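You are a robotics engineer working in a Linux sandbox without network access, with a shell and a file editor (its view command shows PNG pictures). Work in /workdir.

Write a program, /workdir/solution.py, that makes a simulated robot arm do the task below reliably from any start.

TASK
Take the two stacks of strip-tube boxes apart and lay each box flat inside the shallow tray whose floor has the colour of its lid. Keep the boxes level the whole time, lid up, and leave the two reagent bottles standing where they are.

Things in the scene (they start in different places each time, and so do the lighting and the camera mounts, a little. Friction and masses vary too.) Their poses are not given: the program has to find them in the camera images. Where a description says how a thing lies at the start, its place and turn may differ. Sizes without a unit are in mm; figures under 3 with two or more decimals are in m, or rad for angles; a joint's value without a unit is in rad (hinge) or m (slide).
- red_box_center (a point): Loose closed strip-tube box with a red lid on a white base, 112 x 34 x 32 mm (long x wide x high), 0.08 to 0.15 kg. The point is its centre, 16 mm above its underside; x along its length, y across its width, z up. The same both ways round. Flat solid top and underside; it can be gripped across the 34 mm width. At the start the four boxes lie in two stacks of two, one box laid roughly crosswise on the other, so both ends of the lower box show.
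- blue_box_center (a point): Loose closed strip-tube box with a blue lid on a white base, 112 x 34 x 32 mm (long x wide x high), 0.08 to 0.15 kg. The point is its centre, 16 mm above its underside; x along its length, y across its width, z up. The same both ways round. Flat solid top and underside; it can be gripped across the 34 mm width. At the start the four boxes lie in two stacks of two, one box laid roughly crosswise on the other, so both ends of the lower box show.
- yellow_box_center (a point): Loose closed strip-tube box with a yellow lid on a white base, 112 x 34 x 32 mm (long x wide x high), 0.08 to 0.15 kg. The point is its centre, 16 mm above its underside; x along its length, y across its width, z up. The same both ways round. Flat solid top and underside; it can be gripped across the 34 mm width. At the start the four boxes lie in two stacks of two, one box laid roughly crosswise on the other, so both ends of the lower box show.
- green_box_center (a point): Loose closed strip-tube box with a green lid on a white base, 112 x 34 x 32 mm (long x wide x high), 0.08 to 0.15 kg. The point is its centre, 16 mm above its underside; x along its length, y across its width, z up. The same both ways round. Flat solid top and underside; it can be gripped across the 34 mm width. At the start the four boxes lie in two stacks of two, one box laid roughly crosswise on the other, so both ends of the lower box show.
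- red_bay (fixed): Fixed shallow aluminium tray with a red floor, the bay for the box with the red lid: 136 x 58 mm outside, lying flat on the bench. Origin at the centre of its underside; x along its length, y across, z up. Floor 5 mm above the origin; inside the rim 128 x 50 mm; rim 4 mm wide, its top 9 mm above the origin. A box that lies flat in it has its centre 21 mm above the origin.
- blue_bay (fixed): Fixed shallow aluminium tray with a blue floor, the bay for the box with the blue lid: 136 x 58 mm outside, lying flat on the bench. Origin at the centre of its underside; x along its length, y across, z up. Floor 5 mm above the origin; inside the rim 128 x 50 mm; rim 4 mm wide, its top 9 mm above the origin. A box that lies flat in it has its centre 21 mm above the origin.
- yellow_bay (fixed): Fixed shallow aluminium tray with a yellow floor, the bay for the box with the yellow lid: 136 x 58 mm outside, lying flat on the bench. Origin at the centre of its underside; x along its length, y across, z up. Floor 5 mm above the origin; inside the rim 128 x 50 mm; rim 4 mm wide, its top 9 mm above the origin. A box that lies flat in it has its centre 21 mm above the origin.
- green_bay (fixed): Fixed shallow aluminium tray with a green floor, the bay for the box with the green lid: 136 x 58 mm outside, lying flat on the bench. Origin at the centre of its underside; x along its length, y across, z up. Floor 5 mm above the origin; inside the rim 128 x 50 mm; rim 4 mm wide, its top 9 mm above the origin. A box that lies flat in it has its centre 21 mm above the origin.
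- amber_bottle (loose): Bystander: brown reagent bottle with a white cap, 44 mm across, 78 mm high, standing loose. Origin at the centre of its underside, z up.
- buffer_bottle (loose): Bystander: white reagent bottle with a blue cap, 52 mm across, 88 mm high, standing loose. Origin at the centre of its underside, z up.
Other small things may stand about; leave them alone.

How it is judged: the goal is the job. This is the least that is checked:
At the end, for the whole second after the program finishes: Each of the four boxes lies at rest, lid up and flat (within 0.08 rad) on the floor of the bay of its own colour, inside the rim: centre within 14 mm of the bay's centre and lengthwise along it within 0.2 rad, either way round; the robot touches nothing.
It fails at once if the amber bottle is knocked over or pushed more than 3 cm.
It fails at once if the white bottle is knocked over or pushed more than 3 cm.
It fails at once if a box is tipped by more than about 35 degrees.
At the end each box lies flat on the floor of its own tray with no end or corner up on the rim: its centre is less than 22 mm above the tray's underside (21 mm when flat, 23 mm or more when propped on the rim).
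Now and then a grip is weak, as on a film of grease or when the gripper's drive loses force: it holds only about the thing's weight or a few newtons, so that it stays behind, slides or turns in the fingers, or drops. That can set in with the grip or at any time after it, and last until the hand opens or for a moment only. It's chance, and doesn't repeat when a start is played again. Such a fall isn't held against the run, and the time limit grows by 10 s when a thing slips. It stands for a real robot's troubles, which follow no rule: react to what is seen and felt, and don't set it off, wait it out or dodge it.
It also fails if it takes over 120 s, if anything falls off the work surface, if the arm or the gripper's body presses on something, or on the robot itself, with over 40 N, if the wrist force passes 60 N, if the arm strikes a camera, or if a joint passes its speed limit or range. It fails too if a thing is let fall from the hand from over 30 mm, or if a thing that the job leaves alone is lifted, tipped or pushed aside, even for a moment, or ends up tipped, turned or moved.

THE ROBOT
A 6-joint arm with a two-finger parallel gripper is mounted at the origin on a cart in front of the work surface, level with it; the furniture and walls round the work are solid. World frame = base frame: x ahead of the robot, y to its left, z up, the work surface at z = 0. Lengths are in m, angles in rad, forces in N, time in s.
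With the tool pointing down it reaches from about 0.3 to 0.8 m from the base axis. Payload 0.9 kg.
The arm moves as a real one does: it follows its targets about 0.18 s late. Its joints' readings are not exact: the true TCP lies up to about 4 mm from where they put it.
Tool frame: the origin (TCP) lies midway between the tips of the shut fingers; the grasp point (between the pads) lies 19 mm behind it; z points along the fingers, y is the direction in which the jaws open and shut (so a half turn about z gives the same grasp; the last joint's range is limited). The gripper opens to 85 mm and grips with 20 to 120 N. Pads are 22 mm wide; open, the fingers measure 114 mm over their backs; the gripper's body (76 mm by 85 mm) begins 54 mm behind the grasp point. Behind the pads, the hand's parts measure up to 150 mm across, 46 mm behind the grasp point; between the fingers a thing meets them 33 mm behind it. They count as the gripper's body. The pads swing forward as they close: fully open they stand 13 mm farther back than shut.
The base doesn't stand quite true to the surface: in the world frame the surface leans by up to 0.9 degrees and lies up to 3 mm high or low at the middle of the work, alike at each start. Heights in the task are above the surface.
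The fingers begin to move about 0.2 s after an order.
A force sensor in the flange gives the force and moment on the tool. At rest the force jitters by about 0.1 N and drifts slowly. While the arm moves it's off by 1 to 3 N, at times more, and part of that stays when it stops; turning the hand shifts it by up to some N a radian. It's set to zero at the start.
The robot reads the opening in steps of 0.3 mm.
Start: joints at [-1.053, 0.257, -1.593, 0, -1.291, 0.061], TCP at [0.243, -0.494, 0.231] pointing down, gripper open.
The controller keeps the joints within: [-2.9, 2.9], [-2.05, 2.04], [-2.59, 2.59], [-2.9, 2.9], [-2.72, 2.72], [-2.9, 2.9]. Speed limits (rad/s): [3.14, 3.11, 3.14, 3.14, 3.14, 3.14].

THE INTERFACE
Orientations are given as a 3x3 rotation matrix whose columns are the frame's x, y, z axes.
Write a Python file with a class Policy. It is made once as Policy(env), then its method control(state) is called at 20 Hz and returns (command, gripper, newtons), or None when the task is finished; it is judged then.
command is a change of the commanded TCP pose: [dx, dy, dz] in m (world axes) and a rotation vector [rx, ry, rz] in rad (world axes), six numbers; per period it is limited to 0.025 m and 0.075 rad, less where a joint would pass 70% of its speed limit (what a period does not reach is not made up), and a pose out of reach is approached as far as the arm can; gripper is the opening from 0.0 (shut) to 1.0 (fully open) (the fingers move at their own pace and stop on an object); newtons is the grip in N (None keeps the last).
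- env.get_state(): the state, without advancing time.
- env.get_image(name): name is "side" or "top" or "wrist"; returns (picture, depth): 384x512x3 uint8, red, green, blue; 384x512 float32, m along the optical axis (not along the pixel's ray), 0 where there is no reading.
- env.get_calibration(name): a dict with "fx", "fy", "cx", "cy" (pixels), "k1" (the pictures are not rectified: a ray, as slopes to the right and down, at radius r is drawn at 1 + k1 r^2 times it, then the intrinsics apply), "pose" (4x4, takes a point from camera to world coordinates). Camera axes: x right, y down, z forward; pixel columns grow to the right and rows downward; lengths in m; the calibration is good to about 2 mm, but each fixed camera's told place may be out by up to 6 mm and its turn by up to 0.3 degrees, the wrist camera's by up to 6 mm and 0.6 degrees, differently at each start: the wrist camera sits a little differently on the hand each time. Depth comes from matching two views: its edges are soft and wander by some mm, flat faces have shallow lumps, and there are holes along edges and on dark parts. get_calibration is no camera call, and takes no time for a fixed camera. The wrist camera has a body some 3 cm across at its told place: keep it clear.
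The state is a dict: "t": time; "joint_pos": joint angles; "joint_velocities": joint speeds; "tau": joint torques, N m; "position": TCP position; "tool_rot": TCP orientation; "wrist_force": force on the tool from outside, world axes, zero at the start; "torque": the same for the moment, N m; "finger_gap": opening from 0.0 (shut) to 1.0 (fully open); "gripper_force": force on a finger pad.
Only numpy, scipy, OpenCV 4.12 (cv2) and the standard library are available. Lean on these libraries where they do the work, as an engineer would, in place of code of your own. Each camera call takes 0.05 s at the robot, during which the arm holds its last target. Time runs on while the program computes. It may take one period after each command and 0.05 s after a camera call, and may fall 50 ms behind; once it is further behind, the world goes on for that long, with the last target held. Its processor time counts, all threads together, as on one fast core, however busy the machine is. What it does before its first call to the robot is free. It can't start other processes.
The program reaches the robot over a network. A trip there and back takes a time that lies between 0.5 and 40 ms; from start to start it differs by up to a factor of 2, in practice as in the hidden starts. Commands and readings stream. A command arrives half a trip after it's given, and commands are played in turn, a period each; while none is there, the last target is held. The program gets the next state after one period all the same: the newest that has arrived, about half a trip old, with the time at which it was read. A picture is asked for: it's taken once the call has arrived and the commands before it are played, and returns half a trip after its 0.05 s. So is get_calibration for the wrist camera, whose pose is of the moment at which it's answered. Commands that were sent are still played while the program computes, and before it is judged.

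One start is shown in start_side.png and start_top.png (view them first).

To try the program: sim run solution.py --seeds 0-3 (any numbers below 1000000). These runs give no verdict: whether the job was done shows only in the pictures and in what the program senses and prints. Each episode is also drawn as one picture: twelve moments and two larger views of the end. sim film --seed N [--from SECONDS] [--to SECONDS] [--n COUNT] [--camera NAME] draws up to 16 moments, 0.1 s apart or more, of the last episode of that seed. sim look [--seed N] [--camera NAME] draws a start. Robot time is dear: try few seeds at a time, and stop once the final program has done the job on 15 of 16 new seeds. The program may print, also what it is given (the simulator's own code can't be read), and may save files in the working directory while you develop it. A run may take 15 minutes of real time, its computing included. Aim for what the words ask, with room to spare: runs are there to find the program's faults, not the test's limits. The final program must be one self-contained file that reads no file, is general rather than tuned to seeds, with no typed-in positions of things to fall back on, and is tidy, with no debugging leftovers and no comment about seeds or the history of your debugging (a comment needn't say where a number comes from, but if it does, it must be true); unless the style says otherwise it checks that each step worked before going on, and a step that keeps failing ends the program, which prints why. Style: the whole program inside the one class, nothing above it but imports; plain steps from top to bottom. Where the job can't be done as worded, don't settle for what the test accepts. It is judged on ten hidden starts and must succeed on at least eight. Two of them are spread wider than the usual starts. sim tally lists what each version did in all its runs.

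View /workdir/start_side.png

View /workdir/start_top.png

```bash
cd /workdir; ls -la; sim --help; sim run --help; nproc; python3 -c "import matplotlib; print('mpl')"
```

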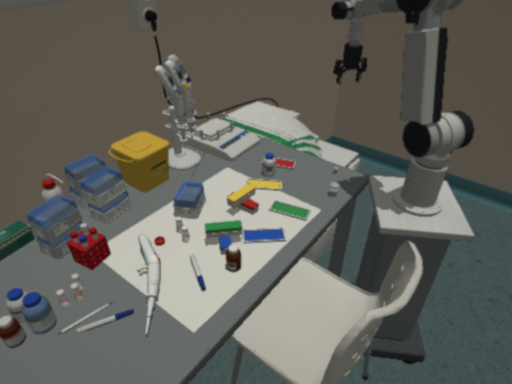

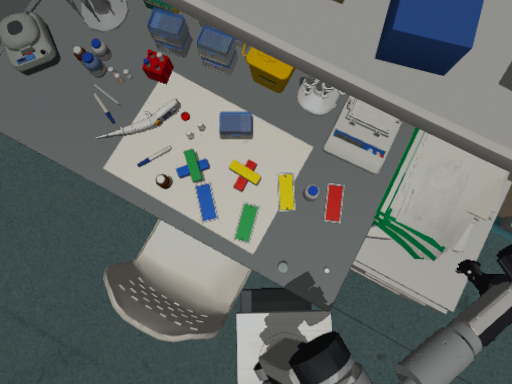

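```text
total 480
drwxr-xr-x  3 agent agent   4096 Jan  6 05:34 .
drwxr-xr-x 23 root  root    4096 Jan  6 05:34 ..
drwxr-xr-x  2 agent agent   4096 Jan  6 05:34 pics
-rw-r--r--  1 agent agent 231472 Jan  1  1970 start_side.png
-rw-r--r--  1 agent agent 243959 Jan  1  1970 start_top.png
usage: sim [-h] {run,look,film,tally} ...

positional arguments:
  {run,look,film,tally}

options:
  -h, --help            show this help message and exit
usage: sim run [-h] [--seeds SEEDS] [--film] program

positional arguments:
  program

options:
  -h, --help     show this help message and exit
  --seeds SEEDS
  --film
4
Traceback (most recent call last):
  File "<string>", line 1, in <module>
    import matplotlib; print('mpl')
    ^^^^^^^^^^^^^^^^^
ModuleNotFoundError: No module named 'matplotlib'
```

```bash
cd /workdir; sim look --help; sim film --help; for s in 1 2 3; do sim look --seed $s --camera top; done; ls pics
cat > cap.py <<'E'
import numpy as np, pickle, time
class Policy:
    def __init__(s, env):
        s.env=env
        d={}
        for n in ('top','side','wrist'):
            d[n]=(env.get_image(n),env.get_calibration(n))
            print(n,d[n][1])
        d['state']=env.get_state()
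        print(d['state'])
        pickle.dump(d,open('/workdir/data/cap_%d.pkl'%(time.time()*1000),'wb'))
    def control(s,st): return None
E
mkdir -p data; time sim run cap.py --seeds 0-1; ls data
```

```text
usage: sim look [-h] [--seed SEED] [--camera CAMERA]

options:
  -h, --help       show this help message and exit
  --seed SEED
  --camera CAMERA
usage: sim film [-h] [--seed SEED] [--from START] [--to STOP] [--n N]
                [--camera CAMERA]

options:
  -h, --help       show this help message and exit
  --seed SEED
  --from START
  --to STOP
  --n N
  --camera CAMERA
picture: /workdir/pics/look_1.png
picture: /workdir/pics/look_2.png
picture: /workdir/pics/look_3.png
look_1.png
look_2.png
look_3.png
seed 0: ran (1.56 s)
  peaks (forces smoothed over 0.04 s; joint_speed as a share of its limit): {'wrist_N': 0.07, 'joint_speed': 0.0}
  printed:
    top {'fx': 386.61391133202955, 'fy': 386.61391133202955, 'cx': 252.85104696247691, 'cy': 189.94276377869784, 'k1': 0.04077650118489971, 'pose': array([[ 0.00255143, -0.98304968,  0.18332164,  0.32923094],
           [-0.99993302, -0.00457762, -0.01063036,  0.12510854],
           [ 0.01128935, -0.18328224, -0.98299551,  1.35411799],
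           [ 0.        ,  0.        ,  0.        ,  1.        ]])}
    side {'fx': 381.42968541338894, 'fy': 381.42968541338894, 'cx': 254.56910067001124, 'cy': 189.36527720123385, 'k1': 0.004879552618424881, 'pose': array([[-0.99651915, -0.03104202,  0.07736914,  0.44772212],
           [-0.08166276,  0.5500467 , -0.83113165,  1.18814625],
           [-0.01675663, -0.83455678, -0.55066705,  0.79404666],
           [ 0.        ,  0.        ,  0.        ,  1.        ]])}
    wrist {'fx': 405.8799357461958, 'fy': 405.8799357461958, 'cx': 256.3971110995468, 'cy': 194.01930921565062, 'k1': -0.11065068982505274, 'pose': array([[-8.97801249e-01, -4.24683251e-01, -1.16606408e-01,
             2.87556764e-01],
           [-4.40400836e-01,  8.65847629e-01,  2.37392053e-01,
            -5.46628394e-01],
           [ 1.46953377e-04,  2.64484441e-01, -9.64389941e-01,
             3.74358233e-01],
           [ 0.00000000e+00,  0.00000000e+00,  0.00000000e+00,
             1.00000000e+00]])}
    {'t': 0.25, 'joint_pos': array([-1.05340007e+00,  2.57655022e-01, -1.59394737e+00,  7.04389081e-05,
           -1.29109861e+00,  6.06031090e-02]), 'joint_velocities': array([-1.05886857e-05, -3.62052248e-04, -6.85321731e-05,  1.37816817e-04,
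            8.76876984e-05, -8.30637721e-05]), 'tau': array([ 1.86010864e-02, -2.79633477e+01,  1.76353494e+01, -5.86780601e-01,
           -4.96589807e-02, -4.18473540e-03]), 'position': array([ 0.24247541, -0.49334339,  0.23074652]), 'tool_rot': array([[ 4.41054563e-01, -8.97480157e-01, -4.89371908e-04],
           [-8.97479604e-01, -4.41054835e-01,  9.96766625e-04],
           [-1.11041811e-03, -4.27162240e-07, -9.99999383e-01]]), 'wrist_force': array([-0.17722357, -0.30187769,  0.03753642]), 'torque': array([-0.00373237, -0.00348327,  0.00341386]), 'gripper_force': 0.0, 'finger_gap': 1.0014754098360654}
seed 1: ran (1.56 s)
  peaks (forces smoothed over 0.04 s; joint_speed as a share of its limit): {'wrist_N': 0.07, 'joint_speed': 0.0}
  printed:
    top {'fx': 386.61391133202955, 'fy': 386.61391133202955, 'cx': 252.85104696247691, 'cy': 189.94276377869784, 'k1': 0.04077650118489971, 'pose': array([[-0.01915089, -0.98707156,  0.15913198,  0.32903574],
           [-0.99973707,  0.01689772, -0.01550029,  0.11437812],
           [ 0.01261092, -0.15938698, -0.98713563,  1.34972904],
           [ 0.        ,  0.        ,  0.        ,  1.        ]])}
    side {'fx': 381.42968541338894, 'fy': 381.42968541338894, 'cx': 254.56910067001124, 'cy': 189.36527720123385, 'k1': 0.004879552618424881, 'pose': array([[-0.99779944, -0.02647884,  0.06078776,  0.46515479],
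           [-0.06512767,  0.56336187, -0.82363936,  1.19334645],
           [-0.01243649, -0.82578585, -0.56384666,  0.81731622],
           [ 0.        ,  0.        ,  0.        ,  1.        ]])}
    wrist {'fx': 405.8799357461958, 'fy': 405.8799357461958, 'cx': 256.3971110995468, 'cy': 194.01930921565062, 'k1': -0.11065068982505274, 'pose': array([[-8.97801249e-01, -4.24683251e-01, -1.16606408e-01,
             2.87550481e-01],
           [-4.40400836e-01,  8.65847629e-01,  2.37392053e-01,
            -5.46630736e-01],
           [ 1.46953377e-04,  2.64484441e-01, -9.64389941e-01,
             3.74359375e-01],
           [ 0.00000000e+00,  0.00000000e+00,  0.00000000e+00,
             1.00000000e+00]])}
    {'t': 0.25, 'joint_pos': array([-1.05340281e+00,  2.57654225e-01, -1.59395143e+00,  6.61372048e-05,
           -1.29110538e+00,  6.05965349e-02]), 'joint_velocities': array([-3.47300799e-04,  1.23073595e-05,  8.75247286e-04,  2.43425380e-04,
           -3.01264021e-04, -5.96033097e-04]), 'tau': array([ 2.65576982e-02, -2.79806652e+01,  1.76431108e+01, -5.76363514e-01,
           -3.01482843e-02,  3.11048981e-02]), 'position': array([ 0.24247109, -0.49334141,  0.23074535]), 'tool_rot': array([[ 4.41059068e-01, -8.97477939e-01, -4.97920051e-04],
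           [-8.97477378e-01, -4.41059349e-01,  1.00343424e-03],
           [-1.12017238e-03,  4.29821309e-06, -9.99999373e-01]]), 'wrist_force': array([-0.10181047,  0.00629341, -0.43879968]), 'torque': array([-0.00204554,  0.00312435, -0.00227042]), 'gripper_force': 0.0, 'finger_gap': 1.0014754098360654}
2 run
cap_1799213713166.pkl
cap_1799213713691.pkl

real	0m3.291s
user	0m0.021s
sys	0m0.004s
```

```bash
cd /workdir; sim run cap.py --seeds 2-11 | grep -c ran; cat > lib.py <<'E'
import numpy as np, cv2, pickle, glob
def cloud(depth,c):
    v,u=np.mgrid[:384,:512]
    x=(u-c['cx'])/c['fx'];y=(v-c['cy'])/c['fy']
    a,b=x.copy(),y.copy()
    for i in range(6):
        f=1+c['k1']*(a*a+b*b);a=x/f;b=y/f
    P=np.dstack([a*depth,b*depth,depth])
    return P@c['pose'][:3,:3].T+c['pose'][:3,3]
def load(): return [pickle.load(open(f,'rb')) for f in sorted(glob.glob('data/cap_*'))]
E
cat > v.py <<'E'
from lib import *
D=load()
ims=[cv2.resize(d['top'][0][0][70:300,110:400,::-1],None,fx=1.7,fy=1.7,interpolation=cv2.INTER_CUBIC) for d in D]
cv2.imwrite('pics/a.png',np.vstack([np.hstack(ims[i:i+4]) for i in (0,4,8)]))
d=D[0]
(im,dp),c=d['top']
P=cloud(dp,c)
h=cv2.applyColorMap(np.clip((P[...,2]+.02)/.12*255,0,255).astype('u1'),cv2.COLORMAP_TURBO);h[dp==0]=0
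f=lambda x:cv2.resize(x[70:300,110:400],None,fx=3,fy=3,interpolation=cv2.INTER_NEAREST)
cv2.imwrite('pics/b.png',np.hstack([f(im[...,::-1]),f(h)]))
cv2.imwrite('pics/c.png',d['wrist'][0][0][...,::-1])
E
python3 v.py
```

View /workdir/pics/a.png

View /workdir/pics/b.png

View /workdir/pics/c.png

```text
10
```

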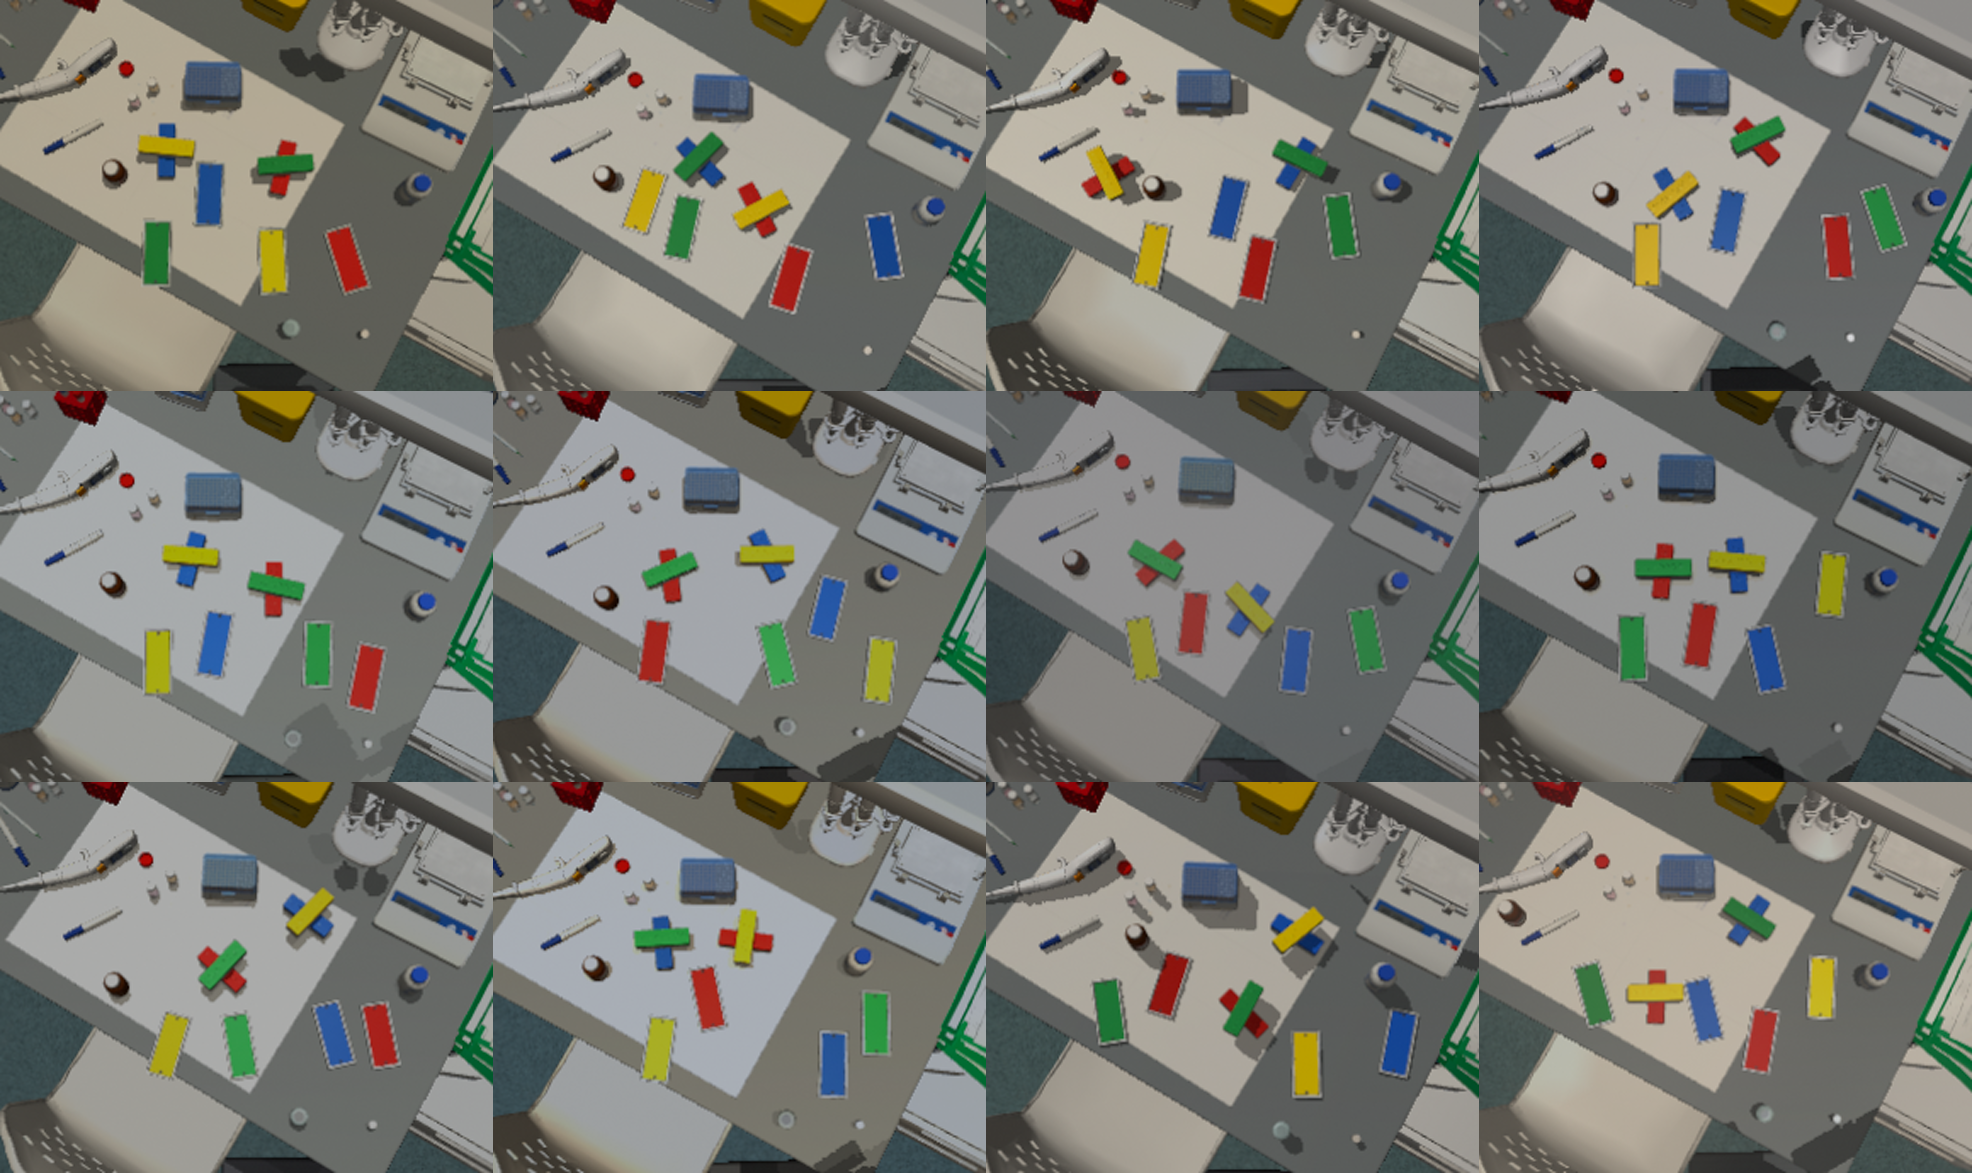

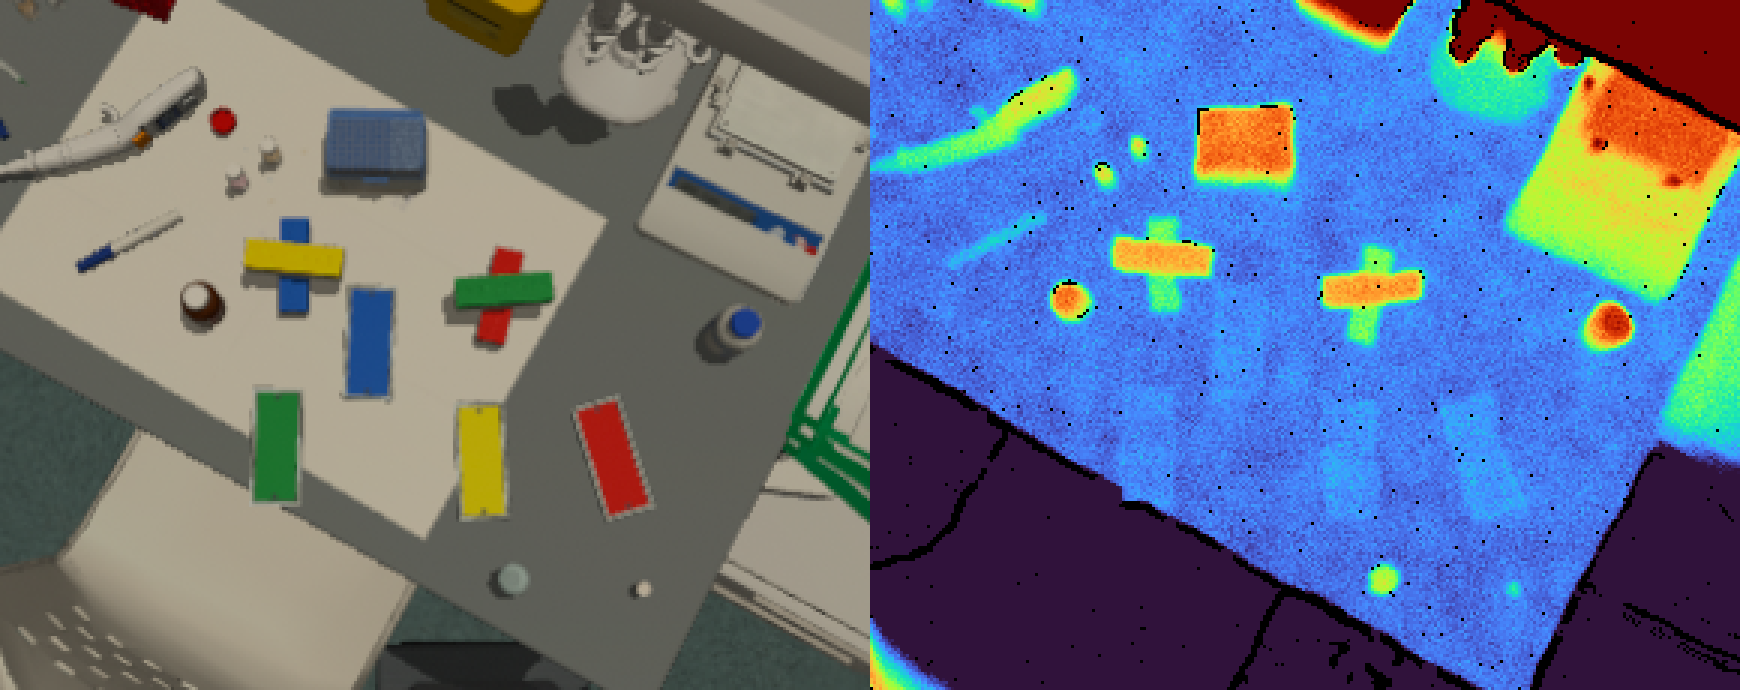

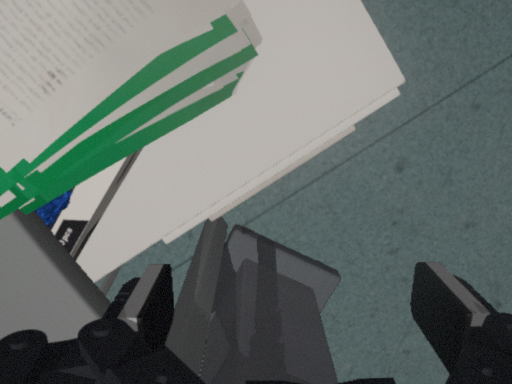

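```bash
cd /workdir; cat > v2.py <<'E'
from lib import *
np.set_printoptions(precision=4,suppress=True,linewidth=200)
D=load()
H={'red':0,'yellow':26,'green':68,'blue':110}
for k,d in enumerate(D):
    (im,dp),c=d['top'];P=cloud(dp,c)
    m=(dp>0)&(abs(P[...,2])<.025)&(np.hypot(P[...,0],P[...,1])<.85)&(P[...,0]>.25)
    Q=P[m];A=np.c_[Q[:,:2],np.ones(len(Q))];w=np.ones(len(Q),bool)
    for t in(.01,.006,.004,.004):
        pl=np.linalg.lstsq(A[w],Q[w,2],rcond=None)[0];w=abs(A@pl-Q[:,2])<t
    print(k,pl,pl@[.5,0,1])
    h=P[...,2]-P[...,:2]@pl[:2]-pl[2]
    hsv=cv2.cvtColor(im,cv2.COLOR_RGB2HSV).astype(int)
    if k in(0,3,6,8,10):
      for n,h0 in H.items():
        m=(abs((hsv[...,0]-h0+90)%180-90)<14)&(hsv[...,1]>90)&(hsv[...,2]>40)&(dp>0)&(abs(h)<.12)&(np.hypot(P[...,0],P[...,1])<.9)
        N,L=cv2.connectedComponents(m.astype('u1'))
        for i in range(1,N):
            q=L==i
            if q.sum()>40:
                r=cv2.minAreaRect((P[q][:,:2]*1000).astype('f4'))
                print('  ',n,q.sum(),np.round(r[0]),np.round(r[1]),round(np.median(h[q])*1000),np.median(hsv[q],0))
d=D[8];(im,dp),c=d['top'];P=cloud(dp,c)
M=np.zeros((600,800),'f4')-.05
for n in('top','side'):
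  (im,dp),c=d[n];P=cloud(dp,c)[dp>0]
  r=((1.1-P[:,0])*500).astype(int);cc=((.8-P[:,1])*500).astype(int);ok=(r>=0)&(r<600)&(cc>=0)&(cc<800)
  for a in (0,1):
   for b in (0,1): np.maximum.at(M,(np.clip(r[ok]+a,0,599),np.clip(cc[ok]+b,0,799)),P[ok,2])
o=cv2.applyColorMap(np.clip((M+.05)/.7*255,0,255).astype('u1'),cv2.COLORMAP_TURBO)
for r in(.3,.5,.8):cv2.circle(o,(400,550),int(r*500),(255,255,255))
cv2.imwrite('pics/a.png',o)
E
python3 v2.py
```

View /workdir/pics/a.png

```text
0 [ 0.0052 -0.0038 -0.0042] -0.0015835860896593174
   red 83 [655.   2.] [35. 42.] 34 [  2. 232. 167.]
   red 62 [609. 352.] [26. 39.] 51 [ 11.  190.5  51.5]
   red 124 [586.  18.] [35. 46.] 32 [  2.  231.  165.5]
   red 520 [ 429. -117.] [128.  51.] 5 [  2. 231. 170.]
   yellow 360 [664. 250.] [112.  42.] 62 [ 26. 255. 183.]
   yellow 526 [429.  36.] [127.  51.] 5 [ 27. 247. 183.]
   green 1272 [ 511. -426.] [449. 241.] -15 [ 73. 255.  90.]
   green 313 [620.   7.] [ 36. 112.] 64 [ 66. 188. 114.]
   green 484 [449. 274.] [ 46. 123.] 3 [ 66. 190. 113.]
   blue 127 [814. 151.] [105.  32.] 70 [107. 110. 122.]
   blue 176 [ 709. -274.] [183.  25.] 51 [107.  183.5 102. ]
   blue 68 [700. 248.] [32. 28.] 32 [107. 210. 135.]
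   blue 116 [625. 252.] [39. 34.] 29 [108. 207. 135.]
   blue 468 [570. 164.] [ 48. 126.] 3 [108. 205. 138.]
   blue 75 [ 575. -262.] [28. 40.] 85 [111. 203. 132.]
1 [ 0.008  -0.007   0.0003] 0.004273748823895097
2 [ 0.0104 -0.0056 -0.0052] 4.9130984138392834e-05
3 [ 0.0067 -0.0116  0.0016] 0.004894572747570392
   red 62 [722.  55.] [33. 36.] 32 [  1. 222. 157.]
   red 134 [666.   4.] [49. 35.] 32 [  1. 217. 159.]
   red 45 [575. 336.] [23. 40.] 55 [ 11. 224.  53.]
   red 483 [ 469. -140.] [125.  49.] 5 [  1. 212. 165.]
   yellow 342 [576. 201.] [ 37. 113.] 63 [ 24. 211. 192.]
   yellow 503 [457. 256.] [125.  47.] 5 [ 24. 202. 202.]
   green 1217 [ 514. -437.] [435. 233.] -17 [ 75. 255.  93.]
   green 293 [698.  22.] [ 37. 116.] 64 [ 68. 184. 130.]
   green 465 [ 528. -237.] [125.  48.] 4 [ 68. 182. 132.]
   blue 487 [801. 139.] [110.  77.] 72 [109. 111. 117.]
   blue 196 [ 714. -287.] [184.  24.] 50 [108.  182.5 117. ]
   blue 45 [677. 474.] [12. 44.] 10 [112. 187. 102.]
   blue 91 [611. 218.] [41. 31.] 33 [108. 189. 143.]
   blue 81 [ 557. -331.] [40. 35.] 84 [112. 207. 142.]
   blue 460 [527.  88.] [ 47. 125.] 4 [109. 176. 152.]
   blue 93 [549. 183.] [32. 32.] 32 [109. 179. 148.]
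4 [ 0.006  -0.0085 -0.0072] -0.004185655531035081
5 [ 0.007  -0.0071 -0.0017] 0.0018118683206302213
6 [ 0.0108 -0.0092 -0.0005] 0.004886508244377778
   red 97 [645. 212.] [34. 40.] 32 [  1. 171. 147.]
   red 97 [595. 264.] [34. 35.] 29 [  1. 169. 144.]
   red 459 [497. 164.] [ 48. 125.] 5 [  1. 171. 148.]
   yellow 323 [526.  49.] [110.  37.] 63 [ 30. 164. 145.]
   yellow 475 [440. 269.] [125.  51.] 4 [ 30. 173. 146.]
   green 1220 [ 512. -434.] [442. 232.] -18 [ 72. 163.  92.]
   green 292 [621. 244.] [114.  34.] 61 [ 67. 146. 131.]
   green 467 [ 470. -199.] [124.  49.] 5 [ 68. 162. 128.]
   blue 52 [829. 143.] [103.   9.] 70 [104. 106. 122.]
   blue 179 [ 715. -283.] [184.  22.] 49 [110. 154. 102.]
   blue 71 [ 586. -255.] [29. 43.] 84 [113. 185. 146.]
   blue 78 [559.  27.] [32. 36.] 28 [110. 160. 147.]
   blue 107 [495.  69.] [32. 42.] 32 [110. 161. 146.]
   blue 476 [424. -53.] [ 47. 126.] 5 [110. 173. 146.]
7 [ 0.0141 -0.0063 -0.0032] 0.0038161432655956394
8 [ 0.0105 -0.0073 -0.0028] 0.002520882354871483
   red 87 [630. 188.] [40. 36.] 32 [  1. 207. 170.]
   red 117 [582. 134.] [38. 36.] 30 [  1. 207. 162.]
   red 480 [ 473. -171.] [125.  49.] 4 [  1. 214. 166.]
   yellow 315 [728. -25.] [ 36. 120.] 61 [ 28. 224. 170.]
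   yellow 483 [448. 271.] [ 52. 126.] 4 [ 29. 224. 171.]
   green 1259 [ 518. -430.] [437. 238.] -19 [ 74. 255.  93.]
   green 306 [610. 157.] [ 35. 114.] 63 [ 67. 170. 152.]
   green 461 [449. 121.] [125.  47.] 5 [ 67. 170. 152.]
   blue 65 [838. 145.] [101.  16.] 67 [104. 112. 140.]
   blue 205 [ 719. -280.] [184.  25.] 50 [108. 188. 117.]
   blue 85 [748.   8.] [38. 33.] 29 [108. 183. 157.]
   blue 100 [704. -51.] [38. 40.] 29 [109. 184. 152.]
   blue 78 [ 584. -237.] [30. 29.] 86 [111. 207. 155.]
   blue 467 [474. -75.] [124.  48.] 5 [109. 184. 157.]
9 [ 0.008  -0.0068 -0.0004] 0.0035810690198518806
10 [ 0.0039 -0.0078 -0.0013] 0.0006953960526793047
   red 470 [586. 227.] [ 48. 127.] 4 [  1. 228. 142.]
   red 88 [549.  98.] [38. 35.] 30 [  1. 230. 140.]
   red 121 [500.  47.] [44. 38.] 29 [  1. 230.  87.]
   yellow 331 [695. -40.] [ 37. 126.] 64 [ 25. 255. 186.]
   yellow 522 [424. -57.] [125.  49.] 5 [ 26. 255. 187.]
   green 1266 [ 508. -436.] [446. 236.] -19 [ 74. 255.  84.]
   green 465 [527. 350.] [124.  47.] 4 [ 68. 191. 116.]
   green 299 [529.  73.] [ 32. 111.] 62 [ 68. 195. 114.]
   blue 324 [792. 143.] [ 75. 109.] 72 [109. 103. 110.]
   blue 183 [ 705. -282.] [183.  23.] 51 [108. 182. 109.]
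   blue 81 [713.  -6.] [32. 40.] 33 [109. 219. 147.]
   blue 110 [673. -69.] [40. 40.] 29 [109. 221.  91.]
   blue 78 [ 600. -210.] [30. 45.] 84 [111. 207. 133.]
   blue 498 [ 468. -247.] [ 49. 125.] 4 [109. 220. 147.]
11 [ 0.0085 -0.002   0.0013] 0.005557670170957701
```

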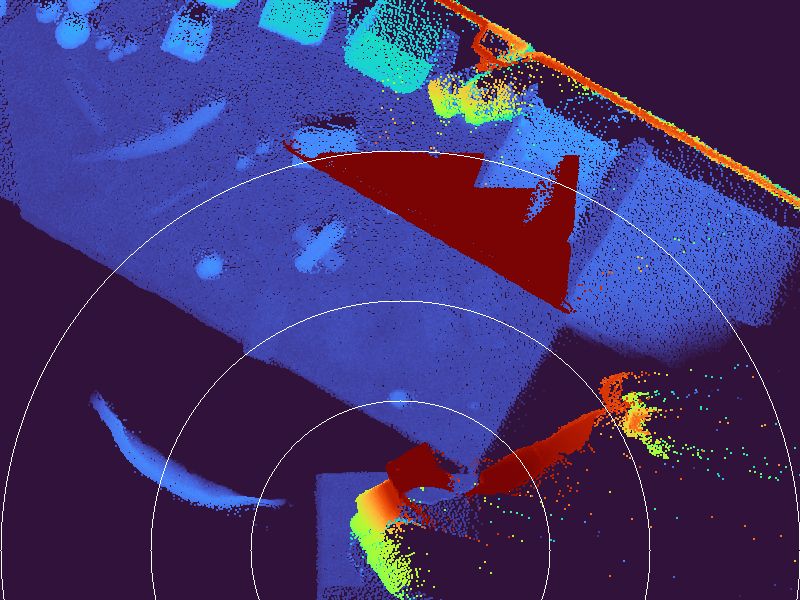

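```bash
cd /workdir; cat > v3.py <<'E'
from lib import *
d=load()[8]
for n in('top','side'):
  (im,dp),c=d[n];P=cloud(dp,c)[dp>0]
  q=P[(P[:,0]>.45)&(P[:,0]<.9)&(abs(P[:,1])<.4)&(P[:,2]>.12)]
  print(n,np.histogram(q[:,2],np.arange(.1,1.3,.05)))
  for lo in np.arange(.12,1.2,.1):
    r=q[(q[:,2]>lo)&(q[:,2]<lo+.1)]
    if len(r)>5: print(round(lo,2),len(r),np.percentile(r[:,:2]@[.866,-.5],[1,50]))
E
python3 v3.py; sim look --seed 8
```

View /workdir/pics/look_8.png

```text
top (array([   77,    99,   162,    61,     8,     5,     7,     3,     5,
          11,    14,   250, 21986,  1693,  3830,     0,     0,     0,
           0,     0,     0,     0,     0]), array([0.1 , 0.15, 0.2 , 0.25, 0.3 , 0.35, 0.4 , 0.45, 0.5 , 0.55, 0.6 ,
       0.65, 0.7 , 0.75, 0.8 , 0.85, 0.9 , 0.95, 1.  , 1.05, 1.1 , 1.15,
       1.2 , 1.25]))
0.12 260 [0.79890025 0.82397027]
0.22 142 [0.79464667 0.80672272]
0.32 11 [0.74012571 0.76213911]
0.42 13 [0.68180313 0.71055524]
0.52 17 [0.63077114 0.64680551]
0.62 1621 [0.57866276 0.58174133]
0.72 26146 [0.5791265  0.65406286]
side (array([ 70, 153, 220, 268, 317,  87,   0,   0,   0,   0,   0,   0,   0,
         0,   0,   0,   0,   0,   0,   0,   0,   0,   0]), array([0.1 , 0.15, 0.2 , 0.25, 0.3 , 0.35, 0.4 , 0.45, 0.5 , 0.55, 0.6 ,
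       0.65, 0.7 , 0.75, 0.8 , 0.85, 0.9 , 0.95, 1.  , 1.05, 1.1 , 1.15,
       1.2 , 1.25]))
0.12 310 [0.79490537 0.81908549]
0.22 519 [0.79515076 0.81763086]
0.32 286 [0.80647006 0.84142843]
picture: /workdir/pics/look_4.png
```

```text
The path /workdir/pics/look_8.png does not exist. Please provide a valid path.
```

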